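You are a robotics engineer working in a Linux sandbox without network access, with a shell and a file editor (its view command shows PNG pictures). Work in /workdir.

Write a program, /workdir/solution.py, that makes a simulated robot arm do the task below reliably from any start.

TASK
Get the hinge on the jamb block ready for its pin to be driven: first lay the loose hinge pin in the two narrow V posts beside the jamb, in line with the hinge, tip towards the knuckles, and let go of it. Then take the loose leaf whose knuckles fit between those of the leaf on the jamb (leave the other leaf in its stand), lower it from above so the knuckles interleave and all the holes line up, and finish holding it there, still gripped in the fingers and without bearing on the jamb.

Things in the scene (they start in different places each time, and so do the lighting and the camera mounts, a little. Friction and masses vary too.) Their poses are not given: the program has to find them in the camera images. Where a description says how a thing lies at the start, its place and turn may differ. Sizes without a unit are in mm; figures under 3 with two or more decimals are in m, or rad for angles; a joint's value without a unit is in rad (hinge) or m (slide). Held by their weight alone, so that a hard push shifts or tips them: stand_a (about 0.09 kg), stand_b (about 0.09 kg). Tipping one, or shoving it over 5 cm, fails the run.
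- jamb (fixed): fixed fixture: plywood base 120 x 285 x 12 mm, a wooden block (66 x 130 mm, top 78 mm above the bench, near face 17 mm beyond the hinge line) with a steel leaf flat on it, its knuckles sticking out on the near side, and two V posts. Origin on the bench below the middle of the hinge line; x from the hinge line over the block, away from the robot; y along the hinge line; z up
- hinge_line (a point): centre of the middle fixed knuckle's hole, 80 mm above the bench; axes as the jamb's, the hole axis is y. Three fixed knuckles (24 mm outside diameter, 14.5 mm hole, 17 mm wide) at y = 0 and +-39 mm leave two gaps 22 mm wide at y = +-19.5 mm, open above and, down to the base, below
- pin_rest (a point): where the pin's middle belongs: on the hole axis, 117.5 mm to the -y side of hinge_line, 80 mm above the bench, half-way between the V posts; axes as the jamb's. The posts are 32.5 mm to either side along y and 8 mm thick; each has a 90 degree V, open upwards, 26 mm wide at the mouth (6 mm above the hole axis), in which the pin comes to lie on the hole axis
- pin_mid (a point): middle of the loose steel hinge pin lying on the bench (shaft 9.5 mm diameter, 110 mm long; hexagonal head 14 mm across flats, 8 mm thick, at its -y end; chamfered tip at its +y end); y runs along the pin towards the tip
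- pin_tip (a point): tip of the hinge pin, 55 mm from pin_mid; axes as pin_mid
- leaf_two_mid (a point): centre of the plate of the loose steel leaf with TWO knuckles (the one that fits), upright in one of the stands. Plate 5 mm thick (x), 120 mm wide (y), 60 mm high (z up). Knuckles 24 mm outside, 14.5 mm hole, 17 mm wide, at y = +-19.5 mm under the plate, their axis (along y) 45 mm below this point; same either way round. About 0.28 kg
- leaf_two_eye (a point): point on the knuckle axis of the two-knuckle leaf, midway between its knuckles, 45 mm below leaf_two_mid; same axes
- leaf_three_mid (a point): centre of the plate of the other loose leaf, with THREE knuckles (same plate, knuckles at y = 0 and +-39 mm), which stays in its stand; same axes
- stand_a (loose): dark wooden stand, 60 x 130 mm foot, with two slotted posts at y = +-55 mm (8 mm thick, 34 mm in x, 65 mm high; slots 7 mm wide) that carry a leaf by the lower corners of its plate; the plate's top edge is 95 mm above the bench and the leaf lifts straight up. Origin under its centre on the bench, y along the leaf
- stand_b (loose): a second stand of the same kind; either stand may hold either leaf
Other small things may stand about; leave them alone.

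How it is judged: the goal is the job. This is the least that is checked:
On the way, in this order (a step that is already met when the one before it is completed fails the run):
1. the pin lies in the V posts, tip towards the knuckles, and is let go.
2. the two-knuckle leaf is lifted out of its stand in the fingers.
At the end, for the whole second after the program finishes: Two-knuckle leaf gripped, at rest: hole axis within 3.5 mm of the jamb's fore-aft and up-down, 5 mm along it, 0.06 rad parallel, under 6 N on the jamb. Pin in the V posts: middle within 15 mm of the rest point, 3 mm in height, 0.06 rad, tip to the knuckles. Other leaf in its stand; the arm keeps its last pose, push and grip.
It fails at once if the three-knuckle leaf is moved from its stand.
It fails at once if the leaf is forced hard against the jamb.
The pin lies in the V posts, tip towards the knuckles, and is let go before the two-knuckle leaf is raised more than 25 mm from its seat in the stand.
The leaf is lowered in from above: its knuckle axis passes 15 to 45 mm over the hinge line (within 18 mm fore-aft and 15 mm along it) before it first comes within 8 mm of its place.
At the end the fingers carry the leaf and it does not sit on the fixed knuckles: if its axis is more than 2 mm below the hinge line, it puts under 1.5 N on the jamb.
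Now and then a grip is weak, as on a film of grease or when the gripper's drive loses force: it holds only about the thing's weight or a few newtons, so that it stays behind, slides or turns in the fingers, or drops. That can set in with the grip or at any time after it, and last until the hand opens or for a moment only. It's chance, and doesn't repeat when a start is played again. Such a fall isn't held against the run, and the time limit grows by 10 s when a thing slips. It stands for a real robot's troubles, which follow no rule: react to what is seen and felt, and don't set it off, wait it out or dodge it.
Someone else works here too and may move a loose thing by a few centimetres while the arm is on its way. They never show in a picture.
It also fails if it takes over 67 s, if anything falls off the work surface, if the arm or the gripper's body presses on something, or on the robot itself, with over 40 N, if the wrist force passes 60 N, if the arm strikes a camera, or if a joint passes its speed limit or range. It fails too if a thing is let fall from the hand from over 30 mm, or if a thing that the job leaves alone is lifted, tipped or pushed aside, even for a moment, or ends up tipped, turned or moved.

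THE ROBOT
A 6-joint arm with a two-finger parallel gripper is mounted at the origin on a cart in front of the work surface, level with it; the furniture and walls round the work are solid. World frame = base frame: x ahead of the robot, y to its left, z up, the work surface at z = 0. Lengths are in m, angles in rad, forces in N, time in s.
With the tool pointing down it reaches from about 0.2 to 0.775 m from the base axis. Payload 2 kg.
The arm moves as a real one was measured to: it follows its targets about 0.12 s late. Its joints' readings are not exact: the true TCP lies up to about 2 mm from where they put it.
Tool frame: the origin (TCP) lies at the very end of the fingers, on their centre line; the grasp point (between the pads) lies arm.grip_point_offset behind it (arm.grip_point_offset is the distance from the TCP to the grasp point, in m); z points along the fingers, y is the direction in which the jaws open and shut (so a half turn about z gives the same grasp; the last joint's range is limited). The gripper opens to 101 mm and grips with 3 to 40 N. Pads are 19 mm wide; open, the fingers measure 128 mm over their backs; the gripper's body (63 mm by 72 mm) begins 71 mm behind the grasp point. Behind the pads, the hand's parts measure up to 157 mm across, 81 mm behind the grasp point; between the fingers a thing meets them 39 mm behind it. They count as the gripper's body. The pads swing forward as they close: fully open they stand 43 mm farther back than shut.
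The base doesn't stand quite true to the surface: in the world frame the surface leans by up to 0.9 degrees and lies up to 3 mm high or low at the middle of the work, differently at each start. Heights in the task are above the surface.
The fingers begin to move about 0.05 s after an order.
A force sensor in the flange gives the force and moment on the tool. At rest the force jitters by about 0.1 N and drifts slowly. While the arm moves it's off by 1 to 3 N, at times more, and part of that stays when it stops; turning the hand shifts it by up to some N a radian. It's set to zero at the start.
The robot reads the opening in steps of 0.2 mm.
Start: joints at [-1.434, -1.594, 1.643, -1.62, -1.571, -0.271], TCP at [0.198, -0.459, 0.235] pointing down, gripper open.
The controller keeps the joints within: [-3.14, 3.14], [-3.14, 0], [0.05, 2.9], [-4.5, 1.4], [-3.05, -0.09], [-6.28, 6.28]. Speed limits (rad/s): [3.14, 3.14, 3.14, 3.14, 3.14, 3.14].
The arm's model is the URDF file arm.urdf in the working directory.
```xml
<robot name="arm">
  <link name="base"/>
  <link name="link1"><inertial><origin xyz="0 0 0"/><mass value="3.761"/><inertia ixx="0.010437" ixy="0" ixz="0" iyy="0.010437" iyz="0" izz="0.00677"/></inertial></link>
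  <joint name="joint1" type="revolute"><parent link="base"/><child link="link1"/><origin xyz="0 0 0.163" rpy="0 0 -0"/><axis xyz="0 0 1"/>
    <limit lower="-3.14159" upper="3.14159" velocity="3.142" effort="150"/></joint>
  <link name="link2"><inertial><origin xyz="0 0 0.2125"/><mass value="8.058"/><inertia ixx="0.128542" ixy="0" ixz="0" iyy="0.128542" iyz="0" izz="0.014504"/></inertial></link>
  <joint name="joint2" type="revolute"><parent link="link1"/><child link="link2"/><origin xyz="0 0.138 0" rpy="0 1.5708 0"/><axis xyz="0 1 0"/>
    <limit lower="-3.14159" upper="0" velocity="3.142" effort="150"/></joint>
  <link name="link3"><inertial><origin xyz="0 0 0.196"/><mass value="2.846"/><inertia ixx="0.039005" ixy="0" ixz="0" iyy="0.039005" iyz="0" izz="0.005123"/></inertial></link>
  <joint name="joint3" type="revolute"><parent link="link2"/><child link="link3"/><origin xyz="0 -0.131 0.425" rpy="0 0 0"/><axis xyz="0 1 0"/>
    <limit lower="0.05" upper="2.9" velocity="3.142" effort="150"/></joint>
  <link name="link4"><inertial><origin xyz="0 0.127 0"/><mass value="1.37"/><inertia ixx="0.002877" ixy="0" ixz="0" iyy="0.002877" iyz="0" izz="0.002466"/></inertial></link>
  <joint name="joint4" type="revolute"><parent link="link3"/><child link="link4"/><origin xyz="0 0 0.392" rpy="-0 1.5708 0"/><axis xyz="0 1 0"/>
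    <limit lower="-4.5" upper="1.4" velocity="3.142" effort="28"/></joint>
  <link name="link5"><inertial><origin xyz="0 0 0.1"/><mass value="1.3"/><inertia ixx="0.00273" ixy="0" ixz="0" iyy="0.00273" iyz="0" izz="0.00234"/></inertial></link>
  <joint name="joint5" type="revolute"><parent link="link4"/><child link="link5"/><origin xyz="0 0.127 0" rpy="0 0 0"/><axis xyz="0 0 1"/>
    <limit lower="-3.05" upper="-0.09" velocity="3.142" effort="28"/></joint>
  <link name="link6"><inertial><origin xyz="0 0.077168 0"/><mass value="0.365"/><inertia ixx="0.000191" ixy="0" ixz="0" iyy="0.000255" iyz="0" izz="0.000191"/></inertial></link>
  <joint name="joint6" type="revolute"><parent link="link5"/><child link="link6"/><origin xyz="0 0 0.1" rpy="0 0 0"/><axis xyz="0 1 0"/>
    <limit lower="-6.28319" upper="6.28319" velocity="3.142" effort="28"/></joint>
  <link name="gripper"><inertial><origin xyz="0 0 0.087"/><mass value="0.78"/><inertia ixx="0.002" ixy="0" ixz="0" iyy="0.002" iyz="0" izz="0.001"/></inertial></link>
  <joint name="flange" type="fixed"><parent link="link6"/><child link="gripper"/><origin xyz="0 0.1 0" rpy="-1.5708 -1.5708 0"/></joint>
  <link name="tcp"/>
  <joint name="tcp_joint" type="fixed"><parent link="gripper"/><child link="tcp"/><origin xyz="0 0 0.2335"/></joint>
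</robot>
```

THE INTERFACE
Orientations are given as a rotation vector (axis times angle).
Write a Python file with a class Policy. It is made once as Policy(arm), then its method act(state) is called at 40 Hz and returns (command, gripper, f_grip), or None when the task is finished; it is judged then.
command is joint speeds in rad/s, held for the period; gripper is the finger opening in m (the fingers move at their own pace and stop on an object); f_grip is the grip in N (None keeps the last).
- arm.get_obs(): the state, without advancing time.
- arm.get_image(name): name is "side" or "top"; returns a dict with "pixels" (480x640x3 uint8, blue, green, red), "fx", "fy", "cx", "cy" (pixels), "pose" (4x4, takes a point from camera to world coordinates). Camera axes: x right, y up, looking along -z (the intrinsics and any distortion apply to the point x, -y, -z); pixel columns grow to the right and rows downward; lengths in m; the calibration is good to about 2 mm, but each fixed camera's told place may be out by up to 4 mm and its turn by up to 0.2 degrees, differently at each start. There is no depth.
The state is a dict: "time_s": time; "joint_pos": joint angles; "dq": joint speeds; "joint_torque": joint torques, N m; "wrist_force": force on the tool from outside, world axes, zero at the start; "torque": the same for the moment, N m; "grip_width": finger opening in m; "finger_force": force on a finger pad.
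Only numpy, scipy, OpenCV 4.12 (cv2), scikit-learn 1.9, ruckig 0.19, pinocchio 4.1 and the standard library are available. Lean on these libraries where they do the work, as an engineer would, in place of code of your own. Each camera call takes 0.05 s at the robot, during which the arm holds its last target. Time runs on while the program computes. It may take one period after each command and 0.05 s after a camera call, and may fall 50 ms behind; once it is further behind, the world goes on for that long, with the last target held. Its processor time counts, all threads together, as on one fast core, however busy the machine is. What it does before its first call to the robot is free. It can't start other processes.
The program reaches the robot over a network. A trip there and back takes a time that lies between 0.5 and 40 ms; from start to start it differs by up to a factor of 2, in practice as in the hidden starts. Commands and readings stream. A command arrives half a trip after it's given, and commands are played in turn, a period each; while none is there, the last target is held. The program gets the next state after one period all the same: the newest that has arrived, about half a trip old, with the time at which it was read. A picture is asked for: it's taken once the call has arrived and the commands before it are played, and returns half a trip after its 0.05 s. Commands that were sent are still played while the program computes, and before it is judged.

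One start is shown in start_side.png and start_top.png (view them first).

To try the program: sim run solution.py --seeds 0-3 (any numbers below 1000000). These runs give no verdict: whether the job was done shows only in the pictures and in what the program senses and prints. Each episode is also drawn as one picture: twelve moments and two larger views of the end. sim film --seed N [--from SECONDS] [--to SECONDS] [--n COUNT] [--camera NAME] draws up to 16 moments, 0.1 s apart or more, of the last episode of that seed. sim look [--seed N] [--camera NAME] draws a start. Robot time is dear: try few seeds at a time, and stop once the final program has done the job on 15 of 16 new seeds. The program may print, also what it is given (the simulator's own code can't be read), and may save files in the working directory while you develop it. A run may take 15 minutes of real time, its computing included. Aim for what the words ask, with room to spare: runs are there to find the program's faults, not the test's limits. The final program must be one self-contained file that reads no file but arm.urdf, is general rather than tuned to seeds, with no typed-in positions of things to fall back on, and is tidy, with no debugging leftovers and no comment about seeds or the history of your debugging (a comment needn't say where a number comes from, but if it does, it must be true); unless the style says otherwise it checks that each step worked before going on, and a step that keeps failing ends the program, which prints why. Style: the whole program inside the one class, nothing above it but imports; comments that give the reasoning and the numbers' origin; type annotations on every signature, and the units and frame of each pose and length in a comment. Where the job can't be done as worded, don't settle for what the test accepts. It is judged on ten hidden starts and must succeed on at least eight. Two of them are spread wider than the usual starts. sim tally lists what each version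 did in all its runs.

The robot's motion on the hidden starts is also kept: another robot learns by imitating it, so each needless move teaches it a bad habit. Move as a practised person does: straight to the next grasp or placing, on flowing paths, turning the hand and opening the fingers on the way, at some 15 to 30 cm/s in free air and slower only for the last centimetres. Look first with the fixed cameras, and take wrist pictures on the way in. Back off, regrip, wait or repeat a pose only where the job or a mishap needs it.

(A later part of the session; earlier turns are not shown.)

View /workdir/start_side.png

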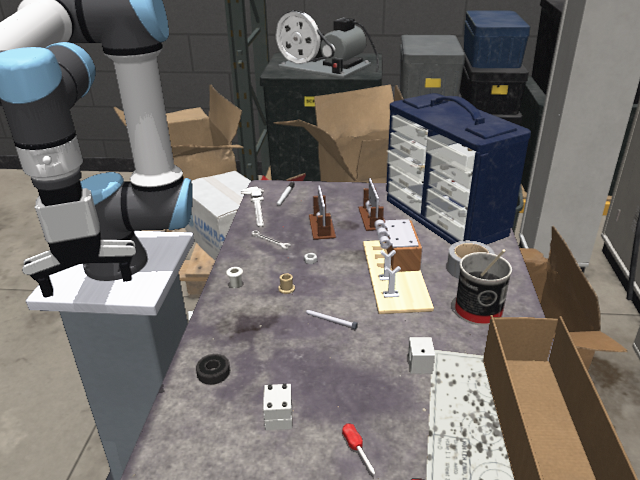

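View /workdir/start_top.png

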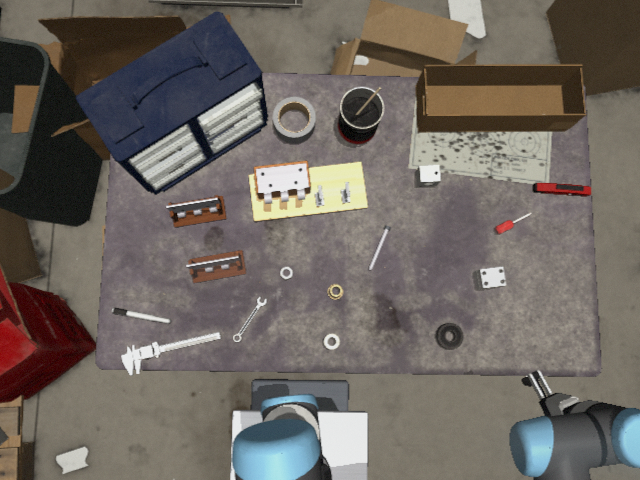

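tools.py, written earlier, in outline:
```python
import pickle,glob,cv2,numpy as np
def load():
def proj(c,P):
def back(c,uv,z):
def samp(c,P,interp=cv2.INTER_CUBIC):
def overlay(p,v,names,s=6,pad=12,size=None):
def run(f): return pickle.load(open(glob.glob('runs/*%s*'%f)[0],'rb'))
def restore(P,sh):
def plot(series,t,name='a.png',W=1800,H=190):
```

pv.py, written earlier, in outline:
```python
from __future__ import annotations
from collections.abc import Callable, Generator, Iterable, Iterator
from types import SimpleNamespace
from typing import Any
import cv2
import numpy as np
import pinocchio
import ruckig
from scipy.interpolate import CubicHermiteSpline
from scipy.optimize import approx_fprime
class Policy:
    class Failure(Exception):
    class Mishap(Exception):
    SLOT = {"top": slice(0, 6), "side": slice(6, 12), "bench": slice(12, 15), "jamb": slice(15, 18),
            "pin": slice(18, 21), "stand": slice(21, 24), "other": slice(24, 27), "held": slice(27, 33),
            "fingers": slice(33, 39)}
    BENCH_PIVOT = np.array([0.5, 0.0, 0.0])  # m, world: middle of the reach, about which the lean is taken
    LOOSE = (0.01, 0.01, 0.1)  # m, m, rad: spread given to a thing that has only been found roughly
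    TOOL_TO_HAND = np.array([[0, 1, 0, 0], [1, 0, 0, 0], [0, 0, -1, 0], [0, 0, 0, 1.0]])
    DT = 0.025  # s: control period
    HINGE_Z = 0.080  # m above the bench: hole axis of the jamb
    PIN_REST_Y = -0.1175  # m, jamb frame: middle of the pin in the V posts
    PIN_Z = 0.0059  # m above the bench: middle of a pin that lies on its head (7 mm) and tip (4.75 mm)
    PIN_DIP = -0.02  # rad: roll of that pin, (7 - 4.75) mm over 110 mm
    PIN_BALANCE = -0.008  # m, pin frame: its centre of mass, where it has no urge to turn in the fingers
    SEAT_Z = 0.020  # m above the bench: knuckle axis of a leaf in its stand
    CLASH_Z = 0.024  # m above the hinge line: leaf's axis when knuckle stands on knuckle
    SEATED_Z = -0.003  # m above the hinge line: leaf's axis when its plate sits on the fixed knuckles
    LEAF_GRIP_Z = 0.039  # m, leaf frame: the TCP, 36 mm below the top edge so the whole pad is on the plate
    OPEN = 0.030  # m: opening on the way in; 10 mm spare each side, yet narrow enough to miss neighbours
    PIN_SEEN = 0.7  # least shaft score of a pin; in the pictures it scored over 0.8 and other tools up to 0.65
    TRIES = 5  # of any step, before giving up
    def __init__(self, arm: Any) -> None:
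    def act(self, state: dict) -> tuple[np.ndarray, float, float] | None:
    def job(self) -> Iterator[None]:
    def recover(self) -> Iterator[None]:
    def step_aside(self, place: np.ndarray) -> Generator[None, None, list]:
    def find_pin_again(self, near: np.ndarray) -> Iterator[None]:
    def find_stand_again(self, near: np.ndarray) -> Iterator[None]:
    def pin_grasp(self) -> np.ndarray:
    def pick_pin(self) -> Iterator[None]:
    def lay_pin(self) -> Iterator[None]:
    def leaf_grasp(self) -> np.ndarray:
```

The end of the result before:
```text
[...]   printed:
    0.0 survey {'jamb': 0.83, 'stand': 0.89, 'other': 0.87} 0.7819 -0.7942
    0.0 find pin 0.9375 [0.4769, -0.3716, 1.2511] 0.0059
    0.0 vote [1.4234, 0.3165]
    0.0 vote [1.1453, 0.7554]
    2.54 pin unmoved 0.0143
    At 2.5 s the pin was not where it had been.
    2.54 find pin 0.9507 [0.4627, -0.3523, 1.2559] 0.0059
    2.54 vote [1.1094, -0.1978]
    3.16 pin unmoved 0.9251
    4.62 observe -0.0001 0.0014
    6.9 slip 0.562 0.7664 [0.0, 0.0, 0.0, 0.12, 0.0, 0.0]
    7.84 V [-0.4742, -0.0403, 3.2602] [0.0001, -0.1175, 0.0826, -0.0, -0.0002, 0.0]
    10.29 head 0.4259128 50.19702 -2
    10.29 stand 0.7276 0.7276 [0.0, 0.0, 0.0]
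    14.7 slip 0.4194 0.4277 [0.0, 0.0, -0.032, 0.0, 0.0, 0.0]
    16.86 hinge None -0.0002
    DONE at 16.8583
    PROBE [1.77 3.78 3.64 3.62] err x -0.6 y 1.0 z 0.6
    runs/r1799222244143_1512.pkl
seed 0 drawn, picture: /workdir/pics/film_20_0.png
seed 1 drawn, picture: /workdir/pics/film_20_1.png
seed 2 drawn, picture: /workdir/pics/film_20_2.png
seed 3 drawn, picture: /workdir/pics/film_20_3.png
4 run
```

```bash
cd /workdir; cat >> tools.py <<'E'
def restore(P,sh):
    p=P(None); p.state=sh['before']; p.x=sh['x'].copy(); p.cov=sh['cov'].copy(); p.pin_height=sh['ph']; p.things={k:p.models[m] for k,m in sh['things'].items()}
    return p,p.make_view(sh['name'],sh['shot'],sh['joints'],sh['width'])
E
cat > t6.py <<'E'
from tools import *
import pv,sys
out=[]
for f in sys.argv[1:]:
  R=run(f); row=[]
  S=[s for s in R['shots'] if s['name']=='side']
  a=[s for s in S if s['things'].get('held')=='pin'][0]; b=S[[i for i,s in enumerate(S) if s is a][0]+1]
  p,v=restore(pv.Policy,S[1]); row.append(overlay(p,v,['fingers','pin'],s=7,size=(70,80)))
  p,v=restore(pv.Policy,a); row.append(overlay(p,v,['held','fingers'],s=7,size=(60,80)))
  p,v=restore(pv.Policy,b); row.append(overlay(p,v,['stand','fingers'],s=7,size=(60,80)))
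  x0=p.x.copy(); p.reset('stand',x0[21:24]+(0.001,0.002,0.01),p.LOOSE); p.refine(['stand'],[v],capture=0.75); print((p.x-x0)[21:24].round(4), np.sqrt(np.diag(p.cov))[21:24].round(4))
  p.things['pin']=p.models['pin']; p.pin_height=.08; p.pin_roll=0; F=p.shift(*p.x[15:17],yaw=p.x[17])@p.shift(y=-.1175); p.x[18:21]=F[0,3],F[1,3],p.x[17]
  row.append(overlay(p,v,['pin'],s=7,size=(60,80)))
  out+= [np.hstack(row)]
cv2.imwrite('b.png',np.vstack(out))
E
python t6.py 1507 1511 1512
```

View /workdir/b.png

```text
[-0.0001  0.0009 -0.0035] [0.0009 0.0017 0.0067]
[-0.0001  0.      0.0049] [0.0008 0.0021 0.0046]
[-0.      0.0008 -0.0006] [0.0008 0.0015 0.0041]
```

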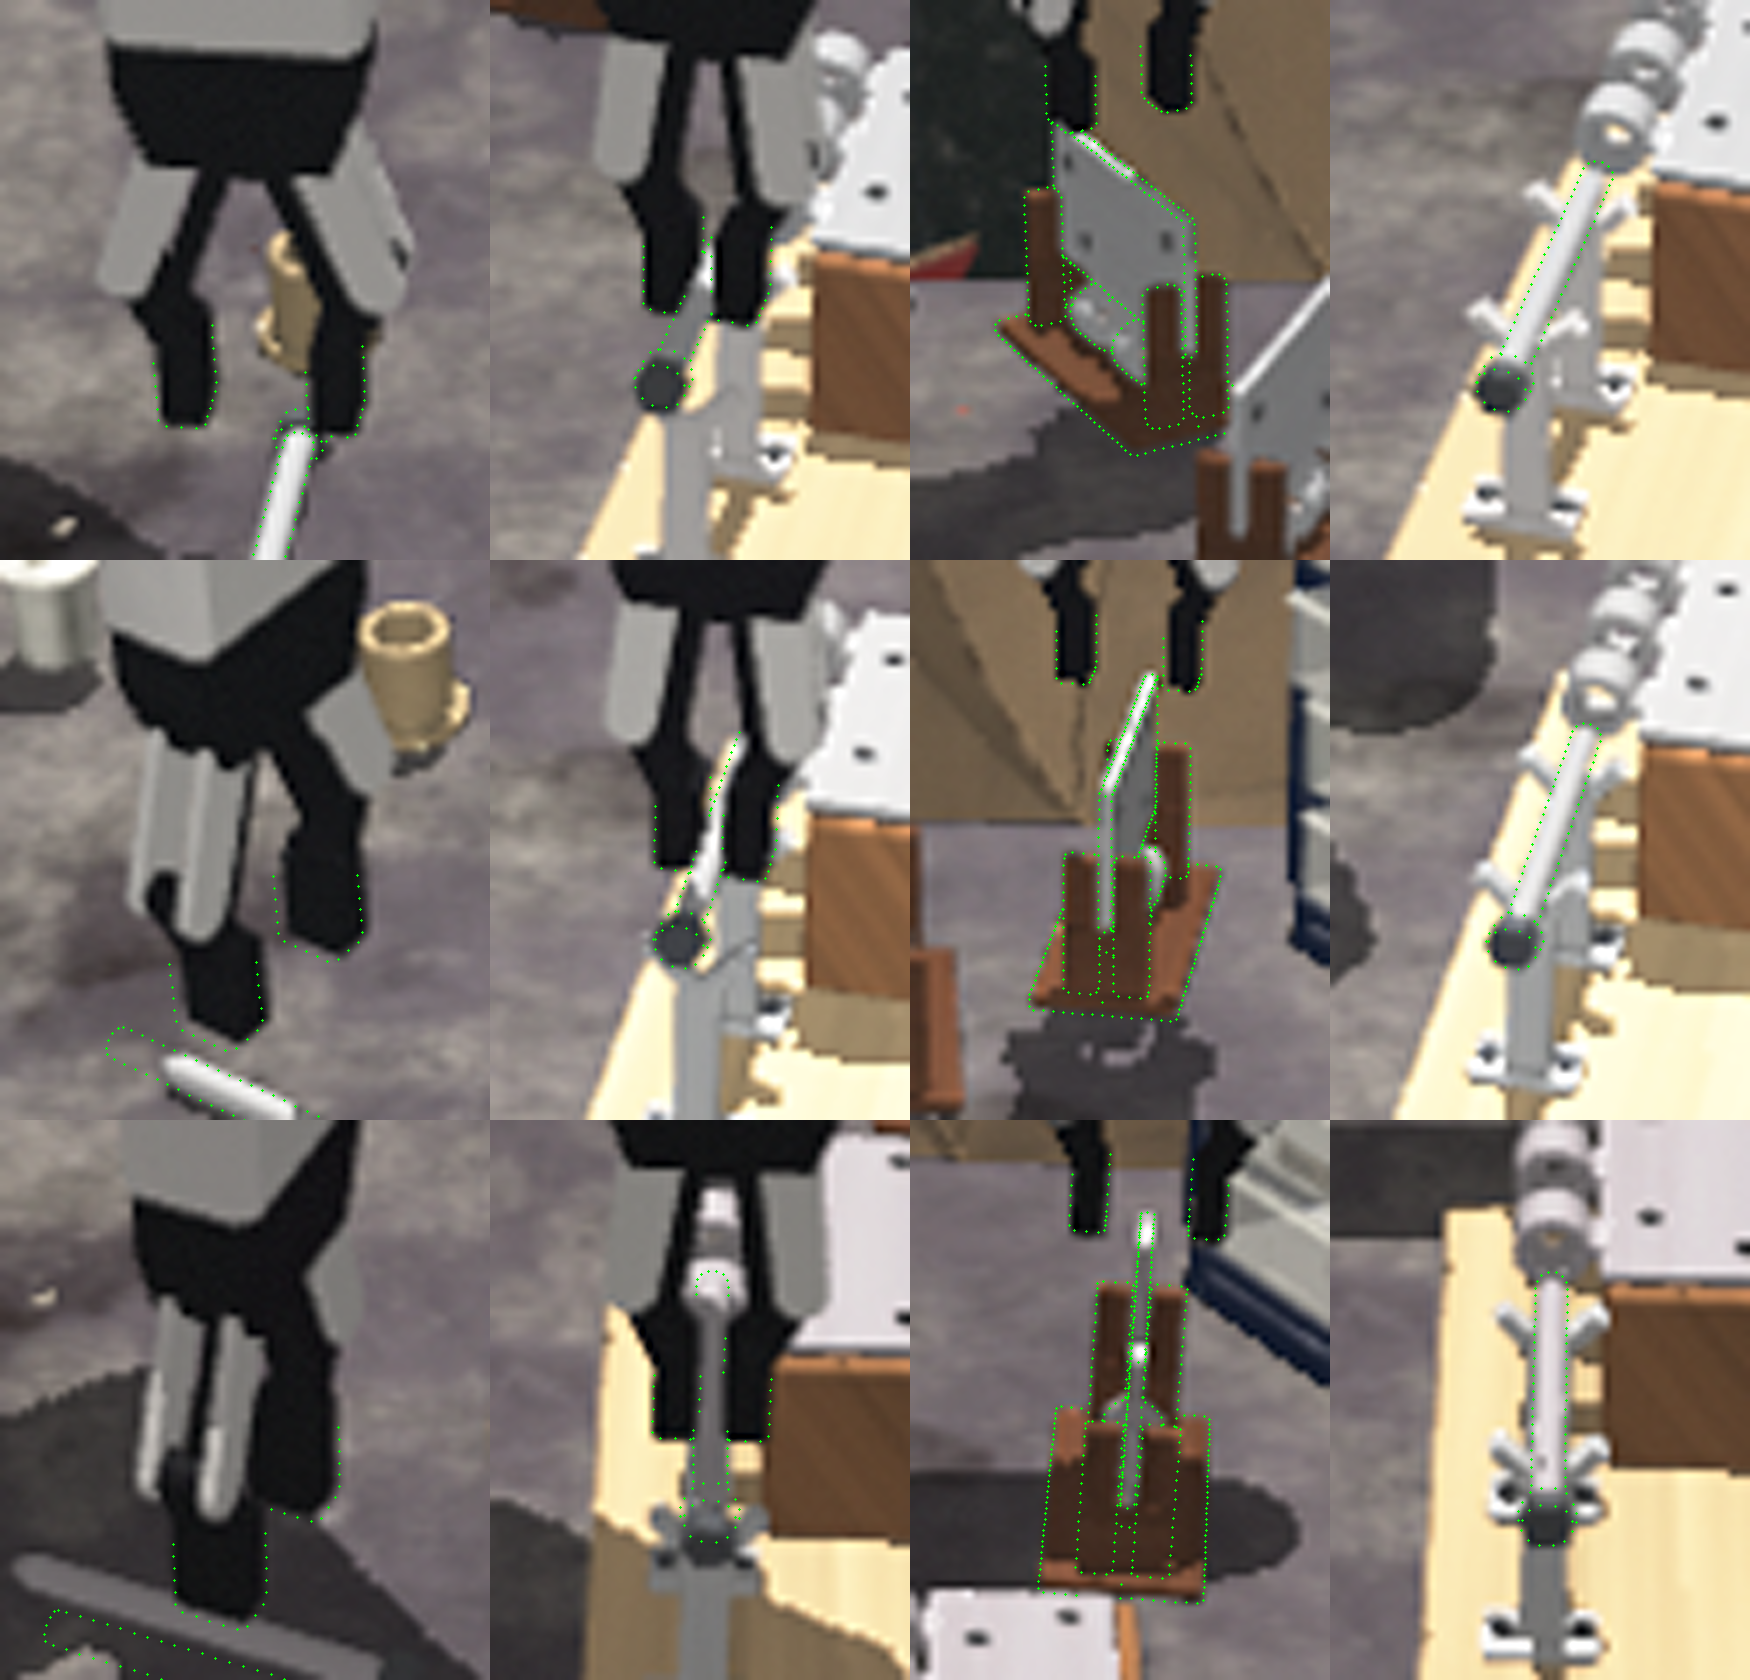

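```bash
cd /workdir; python -c "
from tools import *
plotrun('1512',3.2,8.5)
for f in ('1512','1511','1507'):
  print(f)
  for l in run(f)['log']:
    if 0.0074<l['grip_width']<0.0305 and l['hand'][2]<0.008 and l['time_s']<6: print(round(l['time_s'],2),round(l['hand'][2]*1000,2),l['grip_width'],l['wrist_force'].round(1),round(l['finger_force'],1)) if f=='1512' else 0
"
```

View /workdir/a.png

```text
1512
3.92 7.47 0.030000000000000002 [-0.5  0.9  0.4] 0.0
3.95 5.53 0.030000000000000002 [-0.9  0.5 -0.3] 0.0
3.98 3.85 0.030000000000000002 [-1.4 -0.2  0.3] 0.0
4.0 2.31 0.030000000000000002 [-0.9 -0.2 -0.1] 0.0
4.03 1.02 0.030000000000000002 [-1.  -0.2 -0.5] 0.0
4.05 -0.03 0.030000000000000002 [-1.7 -0.  -0.2] 0.0
4.08 -0.9 0.030000000000000002 [-2.   0.1 -0.2] 0.0
4.1 -1.56 0.030000000000000002 [-1.7  0.3  0. ] 0.0
4.12 -2.05 0.030000000000000002 [-1.5  0.1  0. ] 0.0
4.15 -2.43 0.030000000000000002 [-1.1  0.  -0.4] 0.0
4.17 -2.73 0.030000000000000002 [-1.2  0.3 -0.1] 0.0
4.2 -3.0 0.030000000000000002 [-0.8  0.2  0. ] 0.0
4.22 -3.26 0.030000000000000002 [-1.1  0.5  0.1] 0.0
4.25 -3.49 0.030000000000000002 [-1.4  0.5 -0. ] 0.0
4.28 -3.72 0.030000000000000002 [-0.9  0.2  0.1] 0.0
4.3 -3.95 0.030000000000000002 [-1.2  0.4  0.3] 0.0
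4.33 -4.17 0.030000000000000002 [-1.5  0.  -0.2] 0.0
4.35 -4.39 0.030000000000000002 [-1.9  0.  -0.4] 0.0
4.38 -4.62 0.030000000000000002 [-1.5 -0.1  0.2] 0.0
4.4 -4.85 0.030000000000000002 [-1.4  0.1  0.3] 0.0
4.42 -5.08 0.030000000000000002 [-1.7  0.4  0.1] 0.0
4.45 -5.3 0.030000000000000002 [-1.8  0.1  0.3] 0.0
4.47 -5.52 0.030000000000000002 [-1.6  0.5  0.4] 0.0
4.5 -5.75 0.030000000000000002 [-1.8  0.2  0.1] 0.0
4.53 -5.97 0.030000000000000002 [-1.7  0.1  0.6] 0.0
4.55 -6.2 0.030000000000000002 [-1.6  0.4  0.2] 0.0
4.58 -6.42 0.030000000000000002 [-1.6  0.5  0.1] 0.0
4.6 -6.64 0.030000000000000002 [-1.4 -0.   0.3] 0.0
4.62 -6.87 0.030000000000000002 [-3.5  2.   8.5] 4.7
4.65 -6.94 0.030000000000000002 [-5.8  4.3 12.9] 6.5
4.67 -6.95 0.030000000000000002 [-6.8  4.9 14.3] 7.1
4.7 -6.88 0.030000000000000002 [-4.5  3.2  8.3] 3.9
4.72 -6.83 0.030000000000000002 [-3.1  1.7  3.1] 1.7
4.75 -6.77 0.030000000000000002 [-1.5  0.5  0.1] 0.1
4.78 -6.64 0.030000000000000002 [-1.7  0.4 -0.6] 0.0
4.8 -6.38 0.028800000000000003 [-1.6  0.4 -0.8] 0.0
4.83 -6.01 0.026000000000000002 [-1.6  0.9 -0.3] 0.0
4.85 -5.56 0.0228 [-1.7  1.  -0.9] 0.0
4.88 -5.07 0.0196 [-1.2  1.1 -0.6] 0.0
4.9 -4.61 0.0166 [-1.9  0.6 -0.5] 0.0
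4.92 -4.21 0.0134 [-1.2  0.5 -0.9] 0.0
4.95 -3.91 0.0102 [-2.2  0.4 -0.4] 0.0
4.97 -3.69 0.0076 [-2.2  1.1  2.5] 19.5
1511
1507
```

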